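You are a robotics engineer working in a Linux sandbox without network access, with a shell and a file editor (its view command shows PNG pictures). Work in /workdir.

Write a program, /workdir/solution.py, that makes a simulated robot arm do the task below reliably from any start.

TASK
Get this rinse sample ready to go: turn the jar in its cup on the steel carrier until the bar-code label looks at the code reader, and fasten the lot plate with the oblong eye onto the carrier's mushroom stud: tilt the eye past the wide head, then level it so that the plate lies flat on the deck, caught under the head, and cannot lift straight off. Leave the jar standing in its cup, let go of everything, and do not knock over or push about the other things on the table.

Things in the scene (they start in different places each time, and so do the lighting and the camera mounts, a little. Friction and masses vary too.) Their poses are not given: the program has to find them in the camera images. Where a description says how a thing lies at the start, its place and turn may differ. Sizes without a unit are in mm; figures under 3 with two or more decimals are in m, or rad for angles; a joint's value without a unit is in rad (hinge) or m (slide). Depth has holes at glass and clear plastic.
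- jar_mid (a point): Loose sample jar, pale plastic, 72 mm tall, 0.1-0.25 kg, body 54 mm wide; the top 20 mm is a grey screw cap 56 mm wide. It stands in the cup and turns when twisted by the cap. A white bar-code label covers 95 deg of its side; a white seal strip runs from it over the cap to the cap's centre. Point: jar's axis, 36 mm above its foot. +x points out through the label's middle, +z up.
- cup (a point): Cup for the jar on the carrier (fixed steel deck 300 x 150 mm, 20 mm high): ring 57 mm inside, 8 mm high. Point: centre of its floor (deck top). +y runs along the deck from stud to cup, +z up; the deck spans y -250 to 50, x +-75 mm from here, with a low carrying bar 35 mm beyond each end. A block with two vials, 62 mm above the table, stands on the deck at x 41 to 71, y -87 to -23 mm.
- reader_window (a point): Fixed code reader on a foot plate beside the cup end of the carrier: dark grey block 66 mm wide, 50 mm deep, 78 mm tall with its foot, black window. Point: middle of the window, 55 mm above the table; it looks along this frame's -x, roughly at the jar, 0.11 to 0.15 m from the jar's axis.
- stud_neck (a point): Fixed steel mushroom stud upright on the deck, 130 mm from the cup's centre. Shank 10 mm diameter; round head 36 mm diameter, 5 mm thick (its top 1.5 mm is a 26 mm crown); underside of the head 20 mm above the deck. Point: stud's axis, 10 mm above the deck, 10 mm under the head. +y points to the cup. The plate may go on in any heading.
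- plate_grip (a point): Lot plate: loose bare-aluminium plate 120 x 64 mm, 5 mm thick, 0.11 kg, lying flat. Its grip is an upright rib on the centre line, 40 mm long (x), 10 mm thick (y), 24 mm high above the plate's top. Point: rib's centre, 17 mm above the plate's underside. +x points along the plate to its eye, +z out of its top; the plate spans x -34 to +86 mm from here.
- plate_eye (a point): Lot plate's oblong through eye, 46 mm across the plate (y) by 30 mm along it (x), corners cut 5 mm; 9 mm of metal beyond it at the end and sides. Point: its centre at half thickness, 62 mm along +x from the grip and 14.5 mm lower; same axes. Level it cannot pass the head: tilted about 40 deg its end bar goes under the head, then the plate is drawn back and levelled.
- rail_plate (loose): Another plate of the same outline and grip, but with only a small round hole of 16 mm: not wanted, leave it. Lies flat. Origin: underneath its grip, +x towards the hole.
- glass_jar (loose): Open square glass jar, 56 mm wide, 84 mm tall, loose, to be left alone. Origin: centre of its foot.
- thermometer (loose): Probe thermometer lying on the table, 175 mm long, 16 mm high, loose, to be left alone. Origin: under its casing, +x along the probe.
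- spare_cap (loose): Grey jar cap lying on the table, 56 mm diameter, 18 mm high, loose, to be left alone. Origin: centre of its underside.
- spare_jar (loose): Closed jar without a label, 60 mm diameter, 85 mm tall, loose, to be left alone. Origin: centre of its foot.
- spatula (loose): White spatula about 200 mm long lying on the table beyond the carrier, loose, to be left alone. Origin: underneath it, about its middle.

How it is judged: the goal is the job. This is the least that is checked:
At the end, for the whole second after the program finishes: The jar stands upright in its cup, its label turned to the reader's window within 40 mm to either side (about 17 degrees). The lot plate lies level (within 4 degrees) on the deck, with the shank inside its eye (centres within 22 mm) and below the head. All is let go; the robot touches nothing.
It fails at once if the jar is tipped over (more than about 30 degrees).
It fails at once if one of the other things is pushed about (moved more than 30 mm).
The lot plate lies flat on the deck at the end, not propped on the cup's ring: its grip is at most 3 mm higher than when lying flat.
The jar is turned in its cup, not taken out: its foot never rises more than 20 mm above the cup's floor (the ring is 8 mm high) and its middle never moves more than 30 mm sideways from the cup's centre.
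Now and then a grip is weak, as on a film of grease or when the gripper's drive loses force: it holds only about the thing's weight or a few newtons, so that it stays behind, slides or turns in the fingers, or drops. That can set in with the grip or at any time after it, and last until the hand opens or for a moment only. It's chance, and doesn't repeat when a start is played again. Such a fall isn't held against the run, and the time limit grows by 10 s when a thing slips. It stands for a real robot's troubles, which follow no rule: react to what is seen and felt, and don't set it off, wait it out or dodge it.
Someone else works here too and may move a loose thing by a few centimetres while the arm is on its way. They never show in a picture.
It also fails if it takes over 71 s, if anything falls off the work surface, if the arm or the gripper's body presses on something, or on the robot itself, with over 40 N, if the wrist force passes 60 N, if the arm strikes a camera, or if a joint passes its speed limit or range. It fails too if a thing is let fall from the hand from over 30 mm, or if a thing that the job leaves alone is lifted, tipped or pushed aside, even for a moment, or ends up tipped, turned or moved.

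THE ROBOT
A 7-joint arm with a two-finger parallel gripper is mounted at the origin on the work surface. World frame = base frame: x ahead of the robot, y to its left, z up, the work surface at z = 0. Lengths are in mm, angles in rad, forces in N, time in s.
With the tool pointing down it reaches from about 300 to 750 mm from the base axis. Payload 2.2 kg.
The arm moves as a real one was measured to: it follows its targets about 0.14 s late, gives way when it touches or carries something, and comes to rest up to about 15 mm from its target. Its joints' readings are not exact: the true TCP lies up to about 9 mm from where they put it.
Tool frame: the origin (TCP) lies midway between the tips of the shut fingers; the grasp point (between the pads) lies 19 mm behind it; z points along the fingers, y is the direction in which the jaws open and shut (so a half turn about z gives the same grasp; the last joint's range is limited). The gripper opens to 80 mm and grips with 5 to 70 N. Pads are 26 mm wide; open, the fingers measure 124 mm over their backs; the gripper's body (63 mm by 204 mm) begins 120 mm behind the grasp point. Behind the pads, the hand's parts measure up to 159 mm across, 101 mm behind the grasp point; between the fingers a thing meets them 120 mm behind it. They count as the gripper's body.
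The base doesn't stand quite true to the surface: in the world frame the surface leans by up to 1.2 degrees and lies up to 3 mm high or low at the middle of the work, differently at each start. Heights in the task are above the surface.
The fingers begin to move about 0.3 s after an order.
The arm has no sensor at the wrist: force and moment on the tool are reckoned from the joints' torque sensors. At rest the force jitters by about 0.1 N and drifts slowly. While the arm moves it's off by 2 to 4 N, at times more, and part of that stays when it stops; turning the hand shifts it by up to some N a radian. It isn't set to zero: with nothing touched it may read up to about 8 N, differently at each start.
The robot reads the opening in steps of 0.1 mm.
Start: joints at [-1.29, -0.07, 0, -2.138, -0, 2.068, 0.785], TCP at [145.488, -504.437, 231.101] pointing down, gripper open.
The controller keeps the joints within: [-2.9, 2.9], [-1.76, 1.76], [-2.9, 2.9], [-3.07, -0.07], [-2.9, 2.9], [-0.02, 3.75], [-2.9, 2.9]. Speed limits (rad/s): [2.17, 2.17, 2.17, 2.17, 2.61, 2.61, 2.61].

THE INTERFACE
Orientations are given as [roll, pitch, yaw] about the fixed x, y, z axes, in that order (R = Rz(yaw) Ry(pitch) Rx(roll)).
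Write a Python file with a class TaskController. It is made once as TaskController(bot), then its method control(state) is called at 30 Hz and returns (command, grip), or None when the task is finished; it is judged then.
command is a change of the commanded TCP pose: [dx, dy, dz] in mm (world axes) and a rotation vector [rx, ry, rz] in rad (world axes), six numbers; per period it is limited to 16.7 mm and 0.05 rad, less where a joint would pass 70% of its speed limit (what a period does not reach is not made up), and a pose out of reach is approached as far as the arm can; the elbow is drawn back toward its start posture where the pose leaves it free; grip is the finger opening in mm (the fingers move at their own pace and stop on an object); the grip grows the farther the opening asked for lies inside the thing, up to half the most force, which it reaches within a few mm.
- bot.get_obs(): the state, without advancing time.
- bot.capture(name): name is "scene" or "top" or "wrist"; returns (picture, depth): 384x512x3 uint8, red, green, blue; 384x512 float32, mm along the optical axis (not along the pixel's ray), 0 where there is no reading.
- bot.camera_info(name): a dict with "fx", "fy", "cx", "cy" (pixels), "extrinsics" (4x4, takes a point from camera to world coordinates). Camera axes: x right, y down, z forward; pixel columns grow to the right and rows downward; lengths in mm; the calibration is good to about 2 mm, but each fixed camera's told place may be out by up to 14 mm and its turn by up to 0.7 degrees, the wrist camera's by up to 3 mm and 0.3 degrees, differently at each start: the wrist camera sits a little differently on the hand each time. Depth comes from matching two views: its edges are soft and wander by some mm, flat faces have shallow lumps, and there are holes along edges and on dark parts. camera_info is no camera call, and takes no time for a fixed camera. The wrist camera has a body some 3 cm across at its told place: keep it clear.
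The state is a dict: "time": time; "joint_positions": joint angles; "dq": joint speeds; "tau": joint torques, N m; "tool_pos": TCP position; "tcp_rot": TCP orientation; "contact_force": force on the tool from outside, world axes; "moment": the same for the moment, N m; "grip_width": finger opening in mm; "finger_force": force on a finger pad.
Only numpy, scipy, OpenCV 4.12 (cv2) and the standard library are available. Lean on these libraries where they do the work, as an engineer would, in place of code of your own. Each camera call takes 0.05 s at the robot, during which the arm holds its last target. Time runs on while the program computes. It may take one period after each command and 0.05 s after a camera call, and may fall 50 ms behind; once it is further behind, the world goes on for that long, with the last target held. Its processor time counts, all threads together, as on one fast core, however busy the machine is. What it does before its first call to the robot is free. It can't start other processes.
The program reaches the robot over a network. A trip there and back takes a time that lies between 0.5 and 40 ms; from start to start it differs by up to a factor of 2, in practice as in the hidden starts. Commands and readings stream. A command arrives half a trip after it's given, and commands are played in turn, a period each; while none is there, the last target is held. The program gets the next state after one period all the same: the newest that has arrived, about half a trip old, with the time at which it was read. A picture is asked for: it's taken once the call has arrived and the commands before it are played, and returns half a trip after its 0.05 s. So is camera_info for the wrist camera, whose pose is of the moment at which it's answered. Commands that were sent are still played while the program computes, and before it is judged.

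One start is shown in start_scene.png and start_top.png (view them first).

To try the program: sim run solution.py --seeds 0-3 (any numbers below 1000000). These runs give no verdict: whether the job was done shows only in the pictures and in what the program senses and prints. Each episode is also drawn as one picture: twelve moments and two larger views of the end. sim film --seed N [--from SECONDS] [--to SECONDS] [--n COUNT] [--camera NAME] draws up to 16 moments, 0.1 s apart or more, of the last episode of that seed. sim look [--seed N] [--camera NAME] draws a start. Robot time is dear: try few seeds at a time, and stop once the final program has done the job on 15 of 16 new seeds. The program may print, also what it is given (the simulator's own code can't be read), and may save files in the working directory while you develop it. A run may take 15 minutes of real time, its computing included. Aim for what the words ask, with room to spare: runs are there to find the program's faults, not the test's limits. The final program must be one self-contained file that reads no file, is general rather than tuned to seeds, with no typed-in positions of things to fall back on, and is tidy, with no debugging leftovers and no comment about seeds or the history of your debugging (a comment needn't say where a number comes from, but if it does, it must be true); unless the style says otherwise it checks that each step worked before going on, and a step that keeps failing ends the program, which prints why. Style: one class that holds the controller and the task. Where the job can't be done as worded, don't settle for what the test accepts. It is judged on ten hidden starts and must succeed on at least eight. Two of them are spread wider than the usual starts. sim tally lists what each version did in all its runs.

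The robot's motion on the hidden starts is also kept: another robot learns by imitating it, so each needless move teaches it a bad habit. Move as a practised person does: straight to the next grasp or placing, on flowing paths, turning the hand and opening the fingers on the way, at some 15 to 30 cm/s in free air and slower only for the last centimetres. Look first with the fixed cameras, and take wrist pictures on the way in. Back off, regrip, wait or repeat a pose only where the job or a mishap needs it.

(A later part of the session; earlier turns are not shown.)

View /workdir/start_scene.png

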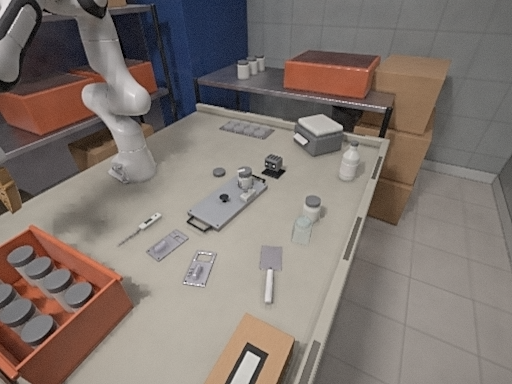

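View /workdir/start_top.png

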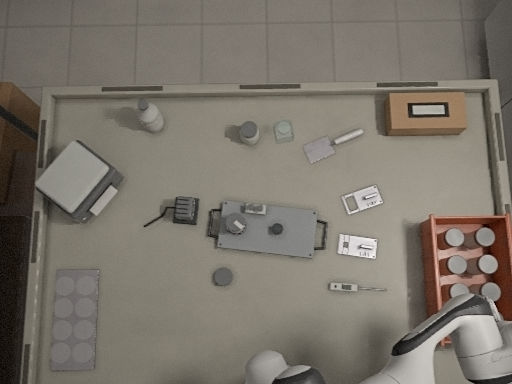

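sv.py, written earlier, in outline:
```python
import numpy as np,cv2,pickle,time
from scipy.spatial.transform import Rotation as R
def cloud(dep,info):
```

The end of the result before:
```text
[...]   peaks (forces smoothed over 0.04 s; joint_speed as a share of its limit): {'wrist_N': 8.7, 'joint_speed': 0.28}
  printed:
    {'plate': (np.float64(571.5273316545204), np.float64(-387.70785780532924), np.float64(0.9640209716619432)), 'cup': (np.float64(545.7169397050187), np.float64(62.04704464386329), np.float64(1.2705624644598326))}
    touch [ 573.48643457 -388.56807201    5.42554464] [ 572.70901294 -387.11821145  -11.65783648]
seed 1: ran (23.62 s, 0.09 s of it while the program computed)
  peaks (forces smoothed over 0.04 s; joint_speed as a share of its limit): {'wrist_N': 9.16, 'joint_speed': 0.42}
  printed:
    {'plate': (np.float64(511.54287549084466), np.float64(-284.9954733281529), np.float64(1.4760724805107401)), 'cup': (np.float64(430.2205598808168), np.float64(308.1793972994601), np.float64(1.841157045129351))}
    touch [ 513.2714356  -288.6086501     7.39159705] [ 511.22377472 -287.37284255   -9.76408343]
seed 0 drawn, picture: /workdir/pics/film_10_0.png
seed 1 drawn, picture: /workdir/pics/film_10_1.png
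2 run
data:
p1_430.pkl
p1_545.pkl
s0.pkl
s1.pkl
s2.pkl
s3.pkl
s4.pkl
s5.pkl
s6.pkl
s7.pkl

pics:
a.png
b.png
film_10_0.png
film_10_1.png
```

```bash
cd /workdir; cat > v2.py <<'E'
import numpy as np,cv2,pickle
from sv import *
np.set_printoptions(precision=1,suppress=True,linewidth=200,floatmode='fixed')
rows=[]
for f in('545','430'):
    log,pics,o=pickle.load(open(f'data/p1_{f}.pkl','rb'))
    a=[];b=[]
    for tag,im,dep,t0,st in pics:
        print(tag,round(t0,3),round(st['time'],3),end='; ')
        if tag in('hi','grasp','tilt','jar'):
            h=cv2.applyColorMap((dep*4%256).astype('u1'),cv2.COLORMAP_TURBO);h[dep==0]=0
            a.append(im[...,::-1]);b.append(h)
    rows+=[np.hstack(a),np.hstack(b)]
cv2.imwrite('pics/a.png',np.vstack(rows))
print()
for st,p,r,g in log[::4]:
    print('%.2f'%st['time'],p,st['tool_pos']-p,np.degrees((R.from_euler('xyz',st['tcp_rot'])*R.from_matrix(r).inv()).as_rotvec()),st['contact_force'],st['moment']*10,'%.1f %.1f'%(st['grip_width'],st['finger_force']))
E
python3 v2.py
```

View /workdir/pics/a.png

View /workdir/pics/film_10_0.png

```text
hi 3.95 4.0; mv 4.233 4.283; mv 4.517 4.575; mv 4.808 4.858; mv 5.092 5.142; mv 5.375 5.425; lo 6.258 6.308; touch 9.875 9.925; grasp 12.692 12.75; lift 13.55 13.6; mv 13.933 13.983; mv 14.317 14.367; mv 14.7 14.75; mv 15.083 15.133; mv 15.467 15.517; mv 15.85 15.908; tilt 16.708 16.758; jar 22.358 22.408; hi 3.942 3.992; mv 4.225 4.275; mv 4.508 4.558; mv 4.792 4.85; mv 5.083 5.133; mv 5.367 5.417; lo 6.25 6.3; touch 9.767 9.817; grasp 12.617 12.667; lift 13.467 13.517; mv 13.85 13.9; mv 14.233 14.292; mv 14.625 14.675; mv 15.008 15.058; mv 15.392 15.442; mv 15.775 15.825; tilt 16.625 16.675; jar 22.275 22.325; 
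0.00 [ 145.6 -504.3  231.3] [-0.1 -0.1  0.0] [-0.0 -0.0 -0.1] [-0.4 -2.4 -0.4] [-0.2  0.0 -0.3] 80.5 0.0
0.28 [ 148.7 -502.4  230.9] [-3.2 -1.9  0.4] [-0.0 -0.0 -1.4] [-0.5 -2.2 -0.5] [-0.3  0.2 -0.3] 80.5 0.0
0.41 [ 155.7 -498.2  230.1] [-8.7 -5.6  1.1] [-0.0  0.0 -3.9] [-1.5 -1.1 -0.0] [-0.3  0.8 -1.1] 80.5 0.0
0.54 [ 166.2 -492.0  228.9] [-13.5  -9.2   1.2] [ 0.1  0.1 -6.0] [-0.3 -3.4 -1.3] [ 0.0  0.6 -0.2] 74.3 0.0
0.68 [ 179.7 -483.8  227.4] [-17.1 -12.2   0.7] [ 0.3  0.2 -7.8] [ 0.3 -1.5 -0.6] [-0.2  0.4  0.4] 61.5 0.0
0.81 [ 196.0 -474.1  225.6] [-19.8 -14.7  -0.2] [ 0.6  0.4 -9.4] [-0.4 -0.7 -0.4] [-0.2  0.5 -0.3] 51.2 0.0
0.94 [ 214.5 -463.0  223.5] [-22.0 -17.6  -1.1] [  0.7   0.6 -10.8] [-0.0  1.7 -0.6] [0.4 0.5 0.6] 50.1 0.0
1.07 [ 235.0 -450.7  221.2] [-23.9 -19.9  -1.8] [  0.7   0.7 -11.9] [ 1.4  1.3 -0.8] [0.4 0.2 1.6] 50.0 0.0
1.21 [ 257.0 -437.5  218.7] [-25.6 -21.3  -1.7] [  0.7   0.8 -12.8] [1.4 0.7 0.1] [-0.7 -0.2  1.4] 50.0 0.0
1.34 [ 280.2 -423.6  216.1] [-27.0 -22.0  -1.2] [  0.5   0.9 -13.5] [ 2.0  0.8 -0.7] [0.1 0.3 1.7] 50.0 0.0
1.48 [ 304.2 -409.3  213.4] [-28.2 -22.0  -0.7] [  0.4   0.9 -14.0] [3.0 3.2 0.8] [-0.1 -1.0  3.6] 50.0 0.0
1.61 [ 328.5 -394.7  210.6] [-29.5 -21.2   0.7] [  0.2   0.9 -14.3] [ 2.3  4.9 -0.9] [0.9 0.3 4.5] 50.0 0.0
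1.74 [ 352.8 -380.1  207.9] [-30.9 -19.5   2.9] [ -0.0   0.8 -14.4] [ 1.1  4.0 -0.7] [0.6 0.6 3.4] 50.0 0.0
1.88 [ 376.8 -365.7  205.2] [-32.4 -17.1   5.1] [ -0.3   0.7 -14.3] [1.8 6.5 0.2] [1.1 0.2 5.5] 50.0 0.0
2.01 [ 400.0 -351.8  202.6] [-34.0 -14.0   4.7] [ -0.4   0.5 -13.9] [ 0.8  7.7 -0.8] [1.3 1.0 6.3] 50.0 0.0
2.14 [ 422.0 -338.6  200.1] [-34.8 -10.9   3.2] [ -0.4   0.4 -13.4] [-1.5  8.2 -1.5] [1.1 2.3 6.6] 50.0 0.0
2.27 [ 442.5 -326.4  197.8] [-33.6  -8.8   2.7] [ -0.2   0.2 -12.7] [-1.8  8.2  0.1] [1.2 1.0 6.7] 50.0 0.0
2.41 [ 461.1 -315.3  195.7] [-31.0  -6.8   2.5] [  0.0   0.1 -11.8] [-2.9 10.8 -0.7] [1.2 1.8 8.8] 50.0 0.0
2.54 [ 477.3 -305.5  193.9] [-27.5  -4.5   2.1] [  0.3  -0.1 -10.7] [-2.3  9.4 -0.1] [1.1 1.2 7.2] 50.0 0.0
2.67 [ 490.8 -297.4  192.3] [-23.8  -2.7   1.5] [ 0.4 -0.2 -9.2] [-3.0  9.5 -1.3] [0.1 1.8 7.2] 50.0 0.0
2.81 [ 501.3 -291.1  191.2] [-19.5  -0.9   0.6] [ 0.4 -0.3 -7.6] [-3.2  8.8  0.2] [0.9 1.0 6.5] 50.0 0.0
2.94 [ 508.3 -287.0  190.4] [-14.7   1.0  -0.3] [ 0.4 -0.4 -5.7] [-5.6 10.3 -0.3] [0.8 1.8 8.4] 50.0 0.0
3.08 [ 511.4 -285.1  190.0] [-9.0  3.5 -1.2] [ 0.4 -0.5 -3.6] [-5.9  9.2  0.2] [1.0 1.5 8.1] 50.0 0.0
3.21 [ 511.5 -285.0  190.0] [-3.7  6.1 -2.1] [ 0.4 -0.5 -1.8] [-4.2  8.4  0.1] [0.9 1.1 6.4] 50.0 0.0
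3.34 [ 511.5 -285.0  190.0] [-2.0  6.4 -2.4] [ 0.4 -0.6 -1.2] [-6.2  9.1 -0.5] [0.3 1.9 7.9] 50.0 0.0
3.48 [ 511.5 -285.0  190.0] [-2.2  5.3 -2.3] [ 0.4 -0.6 -1.0] [-5.5  9.7  0.6] [1.2 1.6 7.4] 50.0 0.0
3.61 [ 511.5 -285.0  190.0] [-2.5  4.6 -2.2] [ 0.3 -0.5 -1.0] [-4.1 10.6 -1.1] [0.0 1.9 6.7] 50.0 0.0
3.74 [ 511.5 -285.0  190.0] [-2.5  4.3 -2.3] [ 0.2 -0.5 -0.9] [-4.3 10.6 -1.8] [-0.4  2.2  6.8] 50.0 0.0
3.88 [ 511.5 -285.0  190.0] [-2.6  4.2 -2.4] [ 0.2 -0.5 -0.9] [-4.9 11.1 -2.0] [-0.4  2.3  7.4] 50.0 0.0
4.06 [ 511.5 -285.0  187.4] [-2.6  4.0  0.1] [ 0.1 -0.4 -0.9] [-5.2 11.0 -1.7] [-0.2  2.3  7.7] 50.0 0.0
4.19 [ 511.5 -285.0  177.2] [-2.9  3.9  9.7] [ 0.1 -0.3 -0.9] [-4.9  9.9 -1.2] [-0.4  2.1  6.9] 50.0 0.0
4.38 [ 511.5 -285.0  161.0] [-2.9  4.1 18.9] [ 0.3 -0.0 -0.9] [-6.6  9.5 -0.8] [-0.1  2.6  8.0] 50.0 0.0
4.51 [ 511.5 -285.0  141.1] [-0.5  3.2 27.8] [ 0.4 -0.1 -0.9] [-4.7  7.9 -0.7] [-0.8  1.9  6.4] 50.0 0.0
4.69 [ 511.5 -285.0  119.6] [ 0.7  3.3 26.0] [ 0.7 -0.1 -0.9] [-4.9  9.2  0.3] [0.6 1.5 6.8] 50.0 0.0
4.88 [ 511.5 -285.0   98.6] [ 1.0  3.4 19.8] [ 0.8 -0.1 -0.9] [-5.0  8.3  0.4] [1.1 1.2 6.4] 50.0 0.0
5.02 [ 511.5 -285.0   80.3] [ 0.8  3.5 21.9] [ 0.9 -0.1 -0.8] [-3.4  9.5  2.0] [1.9 0.5 5.8] 50.0 0.0
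5.20 [ 511.5 -285.0   66.8] [ 0.6  3.6 14.3] [ 0.9 -0.1 -0.7] [-4.2  9.8  0.2] [1.0 1.3 6.3] 50.0 0.0
5.33 [ 511.5 -285.0   60.3] [0.7 3.6 9.3] [ 0.9 -0.0 -0.7] [-5.4  9.6  0.2] [0.8 1.4 7.3] 50.0 0.0
5.52 [ 511.5 -285.0   60.0] [0.7 3.6 0.1] [ 1.0  0.1 -0.7] [-4.7  9.1 -0.1] [0.6 1.3 6.6] 50.0 0.0
5.65 [ 511.5 -285.0   60.0] [ 0.6  3.4 -1.0] [ 0.9  0.1 -0.7] [-6.0  9.0  0.1] [0.2 1.6 7.5] 50.0 0.0
5.78 [ 511.5 -285.0   60.0] [ 0.7  3.2 -1.0] [ 0.8  0.1 -0.7] [-5.7  8.5  0.7] [0.8 1.4 7.2] 50.0 0.0
5.92 [ 511.5 -285.0   60.0] [ 0.6  3.0 -1.1] [ 0.7  0.1 -0.6] [-6.2  9.0  0.6] [1.0 1.5 7.7] 50.0 0.0
6.05 [ 511.5 -285.0   60.0] [ 0.5  2.7 -1.2] [ 0.7  0.2 -0.6] [-6.3  8.9  0.6] [0.9 1.5 7.8] 50.0 0.0
6.18 [ 511.5 -285.0   60.0] [ 0.4  2.5 -1.2] [ 0.6  0.2 -0.6] [-6.7  9.0  0.2] [0.6 1.9 8.1] 50.0 0.0
6.37 [ 511.5 -285.6   60.3] [ 0.3  2.8 -1.6] [ 0.5  0.3 -0.6] [-7.4  9.4 -0.2] [0.6 2.1 8.8] 50.0 0.0
6.50 [ 511.3 -287.1   61.1] [ 0.3  3.9 -2.4] [ 0.5  0.3 -0.6] [-6.0  9.2 -0.1] [0.6 1.6 7.6] 50.0 0.0
6.63 [ 511.2 -287.4   61.2] [-0.3  3.1 -2.6] [ 0.4  0.3 -0.7] [-4.1  9.9  0.0] [0.8 1.2 6.4] 51.1 0.0
6.77 [ 511.2 -287.4   61.2] [-0.9  2.1 -2.7] [ 0.4  0.4 -0.8] [-4.9  9.4  0.4] [1.0 1.2 6.8] 59.1 0.0
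6.90 [ 511.2 -287.4   61.2] [-1.1  1.8 -2.7] [ 0.3  0.4 -0.7] [-4.3 10.3 -0.1] [0.8 1.3 6.7] 59.9 0.0
7.03 [ 511.2 -287.4   61.2] [-1.1  1.8 -2.7] [ 0.3  0.4 -0.7] [-3.7 10.2  0.0] [1.0 1.0 6.1] 60.0 0.0
7.17 [ 511.2 -287.4   61.2] [-1.1  1.8 -2.8] [ 0.3  0.4 -0.7] [-4.2 10.0 -0.1] [0.9 1.2 6.4] 60.0 0.0
7.30 [ 511.2 -287.4   61.2] [-1.2  1.6 -2.8] [ 0.2  0.5 -0.7] [-4.6  9.6 -0.0] [0.9 1.2 6.7] 60.0 0.0
7.43 [ 511.2 -287.4   59.2] [-1.3  1.4 -0.8] [ 0.2  0.5 -0.7] [-5.0  9.4  0.4] [1.0 1.3 7.0] 60.0 0.0
7.57 [ 511.2 -287.4   55.2] [-1.2  1.2  3.2] [ 0.1  0.5 -0.6] [-5.5  9.7  0.6] [1.4 1.4 7.3] 60.0 0.0
7.70 [ 511.2 -287.4   51.2] [-0.8  0.8  6.6] [ 0.0  0.4 -0.6] [-4.3  9.4  0.6] [1.2 1.1 6.3] 60.0 0.0
7.83 [ 511.2 -287.4   47.2] [-0.5  0.6  7.7] [ 0.0  0.4 -0.6] [-4.9  9.1  0.5] [1.1 1.3 6.7] 60.0 0.0
7.97 [ 511.2 -287.4   43.2] [-0.4  0.5  7.2] [ 0.0  0.4 -0.6] [-3.0  7.0  0.8] [0.9 0.7 4.6] 60.0 0.0
8.10 [ 511.2 -287.4   39.2] [-0.3  0.4  6.6] [ 0.0  0.4 -0.6] [-4.7  8.8  1.0] [1.6 1.0 6.5] 60.0 0.0
8.23 [ 511.2 -287.4   35.2] [-0.3  0.3  6.3] [ 0.0  0.4 -0.6] [-4.9 10.5 -0.2] [1.2 1.4 7.3] 60.0 0.0
8.37 [ 511.2 -287.4   31.2] [-0.3  0.3  6.3] [ 0.0  0.5 -0.6] [-5.8  7.6  1.2] [1.4 1.2 7.0] 60.0 0.0
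8.50 [ 511.2 -287.4   27.2] [-0.2  0.2  6.5] [-0.0  0.5 -0.6] [-5.3  8.9  0.9] [1.4 1.2 7.0] 60.0 0.0
8.63 [ 511.2 -287.4   23.2] [-0.2  0.2  6.5] [-0.0  0.5 -0.6] [-5.8  9.8  0.9] [1.7 1.3 7.6] 60.0 0.0
8.77 [ 511.2 -287.4   19.2] [-0.2  0.2  6.5] [-0.0  0.5 -0.6] [-4.4 10.4 -0.2] [1.0 1.5 6.7] 60.0 0.0
8.90 [ 511.2 -287.4   15.2] [-0.2  0.2  6.5] [-0.0  0.5 -0.5] [-5.9  8.7  1.2] [1.5 1.2 7.3] 60.0 0.0
9.03 [ 511.2 -287.4   11.2] [-0.2  0.1  6.5] [-0.0  0.5 -0.5] [-4.8  8.9 -0.8] [0.2 1.6 6.6] 60.0 0.0
9.17 [ 511.2 -287.4    7.2] [-0.3  0.1  6.5] [-0.0  0.5 -0.5] [-4.5  7.6  0.9] [1.1 1.1 5.8] 60.0 0.0
9.30 [ 511.2 -287.4    3.2] [-0.4  0.2  6.5] [-0.0  0.5 -0.5] [-5.2 10.8 -0.3] [1.0 1.4 7.6] 60.0 0.0
9.43 [ 511.2 -287.4   -0.8] [ 0.5 -0.3  8.7] [-0.1  0.3 -0.5] [-6.0  8.9  4.7] [1.7 2.9 6.9] 60.0 2.4
9.57 [ 511.2 -287.4   -4.8] [ 0.9 -0.6 12.7] [-0.2  0.2 -0.5] [-5.7  9.2  5.1] [2.6 3.4 6.4] 60.0 2.6
9.70 [ 511.2 -287.4   -8.8] [ 1.6 -1.0 16.3] [-0.3  0.1 -0.5] [-5.7 10.4  8.1] [4.0 3.5 6.5] 60.0 3.6
9.88 [ 511.2 -287.4   -7.7] [ 2.7 -1.6 14.9] [-0.4 -0.1 -0.4] [-8.3  9.8  8.6] [3.4 4.5 8.1] 60.0 4.4
10.02 [ 511.2 -287.4   -4.9] [ 2.8 -1.7 12.2] [-0.4 -0.1 -0.4] [-8.6  9.9  8.1] [3.3 4.7 8.3] 60.0 4.3
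10.15 [ 511.2 -287.4   -2.1] [ 2.8 -1.7  9.4] [-0.4 -0.1 -0.4] [-8.3  9.8  8.5] [3.5 4.5 8.1] 60.0 4.3
10.28 [ 511.2 -287.4    0.7] [ 2.8 -1.7  6.6] [-0.5 -0.1 -0.4] [-8.1  9.7  8.4] [3.4 4.5 8.0] 60.0 4.3
10.42 [ 511.2 -287.4    3.5] [ 2.8 -1.7  3.9] [-0.5 -0.1 -0.4] [-8.0  9.7  7.7] [3.5 4.7 7.9] 60.0 3.9
10.55 [ 511.2 -287.4    6.3] [ 2.9 -1.8  1.2] [-0.5 -0.1 -0.4] [-7.5 10.3  6.4] [3.7 4.3 7.8] 60.0 3.2
10.68 [ 511.2 -287.4    9.1] [ 3.0 -1.8 -1.4] [-0.5 -0.1 -0.4] [-6.7  9.7  4.5] [2.7 3.5 7.3] 60.0 2.5
10.82 [ 511.2 -287.4   11.9] [ 3.1 -1.9 -4.0] [-0.5 -0.1 -0.4] [-5.8  9.6  3.3] [2.7 3.1 6.9] 60.0 1.8
10.95 [ 511.2 -287.4   14.7] [ 3.1 -2.0 -6.6] [-0.5 -0.1 -0.4] [-5.4  9.6  1.7] [2.1 2.5 6.8] 60.0 1.1
11.08 [ 511.2 -287.4   17.5] [ 3.1 -2.0 -9.2] [-0.6 -0.1 -0.4] [-4.4  9.9  0.1] [1.4 1.4 6.5] 60.0 0.4
11.22 [ 511.2 -287.4   17.5] [ 2.7 -2.1 -8.9] [-0.5 -0.0 -0.4] [-4.8  8.6 -0.7] [0.4 1.9 6.5] 60.0 0.0
11.35 [ 511.2 -287.4   17.5] [ 2.3 -2.3 -8.8] [-0.5  0.0 -0.4] [-4.5  8.3 -1.1] [0.0 1.9 6.1] 60.0 0.0
11.48 [ 511.2 -287.4   17.5] [ 2.2 -2.4 -8.8] [-0.6  0.0 -0.4] [-4.1  8.1 -0.7] [0.2 1.6 5.7] 56.7 0.0
11.62 [ 511.2 -287.4   17.5] [ 2.2 -2.4 -8.8] [-0.6  0.0 -0.4] [-4.2  8.1 -0.9] [0.2 1.6 5.7] 44.2 0.0
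11.75 [ 511.2 -287.4   17.5] [ 2.2 -2.4 -8.5] [-0.6  0.0 -0.4] [-3.9  8.7 -1.7] [-0.6  1.4  6.1] 31.0 0.6
11.88 [ 511.2 -287.4   17.5] [ 2.4 -2.3 -8.2] [-0.6  0.0 -0.4] [-4.4  7.8 -2.0] [-0.8  1.3  6.1] 17.7 0.1
12.02 [ 511.2 -287.4   17.5] [ 2.3 -2.3 -8.1] [-0.6  0.0 -0.4] [-4.4  7.4 -1.2] [-0.4  2.9  5.5] 7.6 35.0
12.15 [ 511.2 -287.4   17.5] [ 2.3 -2.2 -8.0] [-0.6  0.0 -0.4] [-4.3  7.2 -1.3] [-0.3  1.6  5.7] 7.6 35.0
12.28 [ 511.2 -287.4   17.5] [ 2.3 -2.2 -8.0] [-0.6  0.0 -0.4] [-4.4  7.2 -1.3] [-0.2  1.7  5.8] 7.6 35.0
12.42 [ 511.2 -287.4   17.5] [ 2.3 -2.2 -8.0] [-0.6  0.0 -0.4] [-4.4  7.1 -1.2] [-0.1  1.6  5.7] 7.6 35.0
12.55 [ 511.2 -287.4   17.5] [ 2.3 -2.2 -8.0] [-0.6  0.0 -0.4] [-4.4  7.2 -1.1] [-0.1  1.6  5.7] 7.6 35.0
12.73 [ 511.2 -287.4   21.0] [  2.3  -2.2 -11.5] [-0.6  0.0 -0.4] [-4.5  7.3 -0.9] [-0.1  1.6  5.8] 7.6 35.0
12.87 [ 511.2 -287.4   34.0] [  1.7  -2.1 -24.0] [-0.5  0.1 -0.4] [-4.2  8.6 -2.7] [0.3 1.6 6.0] 7.6 35.0
13.00 [ 511.2 -287.4   52.5] [  0.6  -1.9 -36.4] [-0.4  0.4 -0.4] [-4.8  6.7 -2.3] [0.4 1.7 5.7] 7.6 35.0
13.13 [ 511.2 -287.4   72.2] [  0.7  -2.4 -40.4] [-0.4  0.5 -0.4] [-4.8  8.2 -1.4] [1.0 1.3 6.3] 7.6 35.0
13.27 [ 511.2 -287.4   88.6] [  1.3  -3.1 -35.0] [-0.5  0.5 -0.4] [-4.2  8.9 -1.7] [0.5 1.4 6.1] 7.6 35.0
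13.40 [ 511.2 -287.4   97.1] [  1.4  -3.2 -22.8] [-0.6  0.4 -0.4] [-4.7  7.3 -0.8] [0.4 1.5 5.9] 7.6 35.0
13.58 [ 511.0 -284.3   97.7] [ 1.2 -5.9 -7.5] [-0.4  0.2 -0.6] [-5.2  8.4 -1.8] [-0.3  2.2  6.4] 7.6 35.0
13.72 [ 510.0 -271.5   98.4] [  3.1 -17.0  -7.0] [ 0.7  0.0 -1.0] [-5.8  9.1 -2.7] [-1.0  2.9  7.3] 7.6 35.0
13.85 [ 508.3 -250.0   99.5] [  6.7 -28.9  -9.7] [ 2.8  0.1 -1.2] [-5.6  9.2 -1.9] [-0.0  1.8  7.5] 7.6 35.0
14.03 [ 506.1 -221.4  101.0] [ 10.8 -35.0 -12.7] [ 4.0  0.5 -1.2] [-6.1  7.6 -1.4] [0.7 1.6 7.2] 7.6 35.0
14.17 [ 503.4 -187.2  102.9] [ 13.2 -46.6 -13.8] [ 4.7  0.8 -1.7] [-4.6  8.5 -1.2] [1.8 1.2 6.3] 7.6 35.0
14.36 [ 500.4 -148.9  104.9] [ 14.2 -35.4 -13.1] [ 4.4  1.1 -1.6] [-6.3 10.7 -4.2] [5.2 2.7 7.1] 7.6 35.0
14.49 [ 497.2 -107.9  107.1] [ 13.7 -46.8 -12.6] [ 5.3  1.4 -2.1] [-5.6  9.2 -1.9] [5.3 2.6 6.1] 7.6 35.0
14.62 [493.9 -65.8 109.3] [ 14.9 -51.7 -13.0] [ 5.7  1.3 -2.4] [-5.4  9.4 -2.5] [7.0 2.5 6.0] 7.6 35.0
14.81 [490.7 -24.1 111.5] [ 11.9 -38.0 -13.8] [ 5.6  1.4 -1.9] [-5.9  9.8 -4.1] [9.5 4.2 5.5] 7.6 35.0
14.94 [487.6  15.8 113.7] [  9.5 -43.6 -13.7] [ 5.8  1.7 -2.2] [-5.8  8.7 -4.2] [9.9 4.2 5.5] 7.6 35.0
15.12 [484.7  52.3 115.6] [  0.1 -28.6 -12.2] [ 4.7  1.7 -1.5] [-7.4 11.5 -3.3] [16.5  6.6  5.3] 7.6 35.0
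15.26 [482.3  83.9 117.3] [ -4.5 -34.2  -8.4] [ 4.7  1.7 -1.5] [-6.2  9.5 -6.3] [13.1  6.8  4.2] 7.6 35.0
15.39 [480.3 109.1 118.6] [ -6.5 -33.3  -3.9] [ 4.1  1.5 -1.3] [-7.7  9.9 -5.8] [14.6  8.3  4.9] 7.6 35.0
15.57 [478.9 126.4 119.6] [ -8.1 -18.5  -3.0] [ 3.1  1.2 -0.5] [-8.4  8.9 -6.4] [15.4  9.6  4.9] 7.6 35.0
15.71 [478.3 134.4 120.0] [ -7.9 -11.7  -3.9] [ 2.4  1.2 -0.2] [-7.3  9.3 -6.1] [16.3  8.9  4.4] 7.6 35.0
15.89 [478.3 134.7 120.0] [-8.1  1.5 -5.7] [1.5 1.1 0.4] [-9.3  9.8 -7.2] [17.0 10.7  5.2] 7.6 35.0
16.02 [478.3 134.7 120.0] [-6.9  2.3 -6.4] [1.3 1.1 0.3] [-9.4  9.0 -4.9] [17.5 10.6  5.4] 7.6 35.0
16.16 [478.3 134.7 120.0] [-5.5 -0.3 -6.0] [1.2 1.0 0.1] [-7.7  8.7 -6.2] [16.5  9.6  4.6] 7.6 35.0
16.29 [478.3 134.7 120.0] [-4.8 -1.7 -5.7] [ 1.0  0.9 -0.0] [-8.3 10.1 -5.7] [17.8 10.0  4.9] 7.6 35.0
16.43 [478.3 134.7 120.0] [-4.4 -2.0 -5.5] [0.8 0.8 0.0] [-8.0  8.9 -5.6] [17.0  9.8  4.8] 7.6 35.0
16.56 [478.3 134.7 120.0] [-4.2 -2.1 -5.2] [0.6 0.7 0.1] [-8.4  9.8 -6.0] [17.8 10.2  4.9] 7.6 35.0
16.74 [481.3 134.7 120.0] [-6.7 -2.5 -4.8] [0.4 0.6 0.1] [-9.2  9.9 -5.2] [18.2 10.9  5.2] 7.6 35.0
16.88 [481.3 134.7 120.0] [-5.4 -3.0 -3.9] [0.4 0.5 0.0] [-8.1 10.2 -6.4] [17.8 10.1  4.9] 7.6 35.0
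17.01 [481.3 134.7 120.0] [-4.1 -3.7 -3.0] [ 0.3  0.3 -0.1] [-8.7  9.2 -6.0] [17.2 10.5  5.1] 7.6 35.0
17.14 [481.3 134.7 120.0] [-3.6 -4.1 -2.6] [ 0.2  0.2 -0.1] [-8.7 10.1 -5.7] [18.2 10.4  5.1] 7.6 35.0
17.27 [481.3 134.7 120.0] [-3.2 -4.1 -2.5] [ 0.1  0.1 -0.0] [-8.6 10.4 -5.3] [18.7 10.5  5.1] 7.6 35.0
17.41 [479.1 134.7 120.0] [-0.6 -4.2 -2.3] [0.0 0.0 0.0] [-8.0 10.0 -6.3] [17.8 10.3  4.8] 7.6 35.0
17.54 [478.3 134.7 120.0] [ 0.3 -4.0 -2.1] [-0.1 -0.0  0.1] [-8.1  9.9 -6.1] [17.8 10.3  4.8] 7.6 35.0
17.68 [478.3 134.7 120.0] [ 0.3 -3.6 -1.9] [-0.2 -0.1  0.2] [-8.1 10.4 -6.6] [18.1 10.4  4.8] 7.6 35.0
17.81 [478.3 134.7 120.0] [ 0.5 -3.5 -1.7] [-0.3 -0.2  0.3] [-8.2 11.2 -5.8] [19.0 10.5  4.9] 7.6 35.0
17.94 [478.3 134.7 120.0] [ 0.9 -3.6 -1.6] [-0.3 -0.2  0.3] [-8.2 11.0 -5.9] [18.8 10.5  5.0] 7.6 35.0
18.07 [478.3 135.5 120.0] [ 1.1 -4.5 -1.6] [-0.3 -0.3  0.2] [-8.7 11.0 -6.0] [18.8 10.8  5.2] 7.6 35.0
18.21 [478.3 137.7 120.0] [ 0.8 -6.3 -1.6] [-0.3 -0.3  0.2] [-8.1  9.1 -5.6] [17.5 10.3  4.8] 7.6 35.0
18.34 [478.3 137.7 120.0] [-0.0 -4.9 -1.8] [-0.3 -0.3  0.2] [-7.9  8.9 -5.1] [17.7 10.3  4.6] 7.6 35.0
18.48 [478.3 137.7 120.0] [-0.4 -4.2 -1.8] [-0.3 -0.3  0.3] [-8.7  8.8 -5.6] [17.4 10.8  5.0] 7.6 35.0
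18.61 [478.3 137.7 120.0] [-0.3 -4.2 -1.7] [-0.3 -0.3  0.2] [-8.3  9.1 -5.9] [17.6 10.6  4.9] 7.6 35.0
18.74 [478.3 137.7 120.0] [-0.2 -4.4 -1.7] [-0.3 -0.4  0.2] [-7.7  8.3 -6.2] [16.9 10.2  4.5] 7.6 35.0
18.88 [478.3 134.7 120.0] [ 0.0 -1.6 -1.6] [-0.3 -0.4  0.1] [-7.6  8.4 -6.1] [16.9 10.1  4.4] 7.6 35.0
19.01 [478.3 134.7 120.0] [ 0.8 -2.7 -1.5] [-0.3 -0.5  0.0] [-7.3  7.4 -5.9] [16.3  9.9  4.3] 7.6 35.0
19.14 [478.3 134.7 120.0] [ 1.4 -3.6 -1.4] [-0.3 -0.5 -0.1] [-7.5  7.8 -6.1] [16.4 10.1  4.4] 7.6 35.0
19.27 [478.3 134.7 120.0] [ 1.5 -3.7 -1.4] [-0.3 -0.6 -0.1] [-7.2  7.9 -6.1] [16.5  9.9  4.2] 7.6 35.0
19.41 [478.3 134.7 120.0] [ 1.4 -3.4 -1.3] [-0.3 -0.6 -0.1] [-6.7  7.9 -6.5] [16.3  9.5  4.0] 7.6 35.0
19.54 [478.3 134.7 117.0] [ 1.4 -3.3  1.7] [-0.3 -0.6 -0.1] [-7.1  7.5 -6.5] [16.1  9.9  4.1] 7.6 35.0
19.68 [478.3 134.7 117.0] [ 1.7 -3.0  0.9] [-0.2 -0.6 -0.1] [-8.4  8.3 -5.4] [17.3 10.5  4.8] 7.6 35.0
19.81 [478.3 134.7 117.0] [ 1.8 -3.1 -0.3] [-0.3 -0.6 -0.0] [-8.4  7.8 -6.7] [16.3 10.8  4.7] 7.6 35.0
19.94 [478.3 134.7 117.0] [ 1.7 -3.2 -0.9] [-0.3 -0.6 -0.0] [-7.8  7.7 -6.6] [16.2 10.3  4.5] 7.6 35.0
20.07 [478.3 134.7 117.0] [ 1.8 -3.2 -0.9] [-0.3 -0.6 -0.1] [-8.1  7.5 -6.8] [15.9 10.6  4.6] 7.6 35.0
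20.21 [478.1 135.4 117.4] [ 1.9 -3.8 -1.2] [-0.5 -0.7 -0.1] [-8.1  7.7 -6.7] [16.1 10.6  4.6] 7.6 35.0
20.34 [476.7 140.3 120.1] [ 3.0 -7.8 -4.5] [-1.9 -1.1 -0.2] [-7.7  9.4 -7.3] [16.5 10.2  4.5] 7.6 35.0
20.48 [474.3 149.3 125.0] [  3.9 -12.4 -12.5] [-3.7 -1.3 -0.3] [-6.2  7.7 -6.3] [15.9  8.9  3.7] 7.6 35.0
20.61 [470.9 161.3 131.5] [  4.9 -15.5 -20.6] [-5.4 -1.4 -0.5] [-6.9  7.9 -6.8] [15.3  8.9  4.2] 7.6 35.0
20.74 [467.0 175.4 139.2] [  6.1 -16.6 -23.8] [-6.6 -1.4 -0.5] [-7.9  8.8 -6.0] [14.2  8.7  5.1] 7.6 35.0
20.88 [462.8 190.6 147.5] [  7.4 -15.9 -22.7] [-7.2 -1.5 -0.5] [-7.2  7.9 -6.3] [11.1  7.4  4.8] 7.6 35.0
21.01 [458.6 205.9 155.8] [  8.6 -14.7 -20.0] [-7.4 -1.5 -0.5] [-6.6  9.8 -4.2] [10.8  5.9  4.9] 7.6 35.0
21.14 [454.6 220.4 163.7] [  9.7 -13.6 -17.3] [-7.1 -1.3 -0.5] [-6.3  8.8 -6.0] [6.1 4.8 4.9] 7.6 35.0
21.27 [451.1 233.0 170.5] [  9.9 -12.1 -15.4] [-6.5 -1.1 -0.5] [-7.2  9.8 -3.6] [5.8 4.1 5.8] 7.6 35.0
21.41 [448.3 242.8 175.9] [  9.1  -9.7 -13.6] [-5.5 -0.7 -0.5] [-5.8  8.1 -1.8] [4.5 2.7 4.8] 7.6 35.0
21.54 [446.7 248.9 179.2] [  7.6  -6.1 -11.2] [-4.1 -0.3 -0.4] [-5.3  8.5 -2.0] [2.6 2.0 4.4] 7.6 35.0
21.68 [446.2 250.4 180.0] [ 6.0 -1.5 -8.2] [-2.5  0.2 -0.4] [-7.6  7.1 -1.1] [1.8 2.1 6.5] 7.6 35.0
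21.81 [446.2 250.4 180.0] [ 5.3  0.4 -6.7] [-1.7  0.3 -0.4] [-5.4  8.6 -1.7] [1.2 1.3 4.6] 7.6 35.0
21.94 [446.2 250.4 180.0] [ 5.0  0.7 -7.0] [-1.5  0.4 -0.4] [-6.9  8.2 -1.9] [0.9 1.7 5.8] 7.6 35.0
22.07 [446.2 250.4 180.0] [ 4.7  0.7 -7.4] [-1.5  0.4 -0.4] [-6.3  8.1 -2.3] [0.5 1.5 5.4] 7.6 35.0
22.21 [446.2 250.4 180.0] [ 4.8  0.4 -7.5] [-1.5  0.4 -0.4] [-6.8  7.8 -2.3] [0.4 1.8 5.7] 7.6 35.0
```

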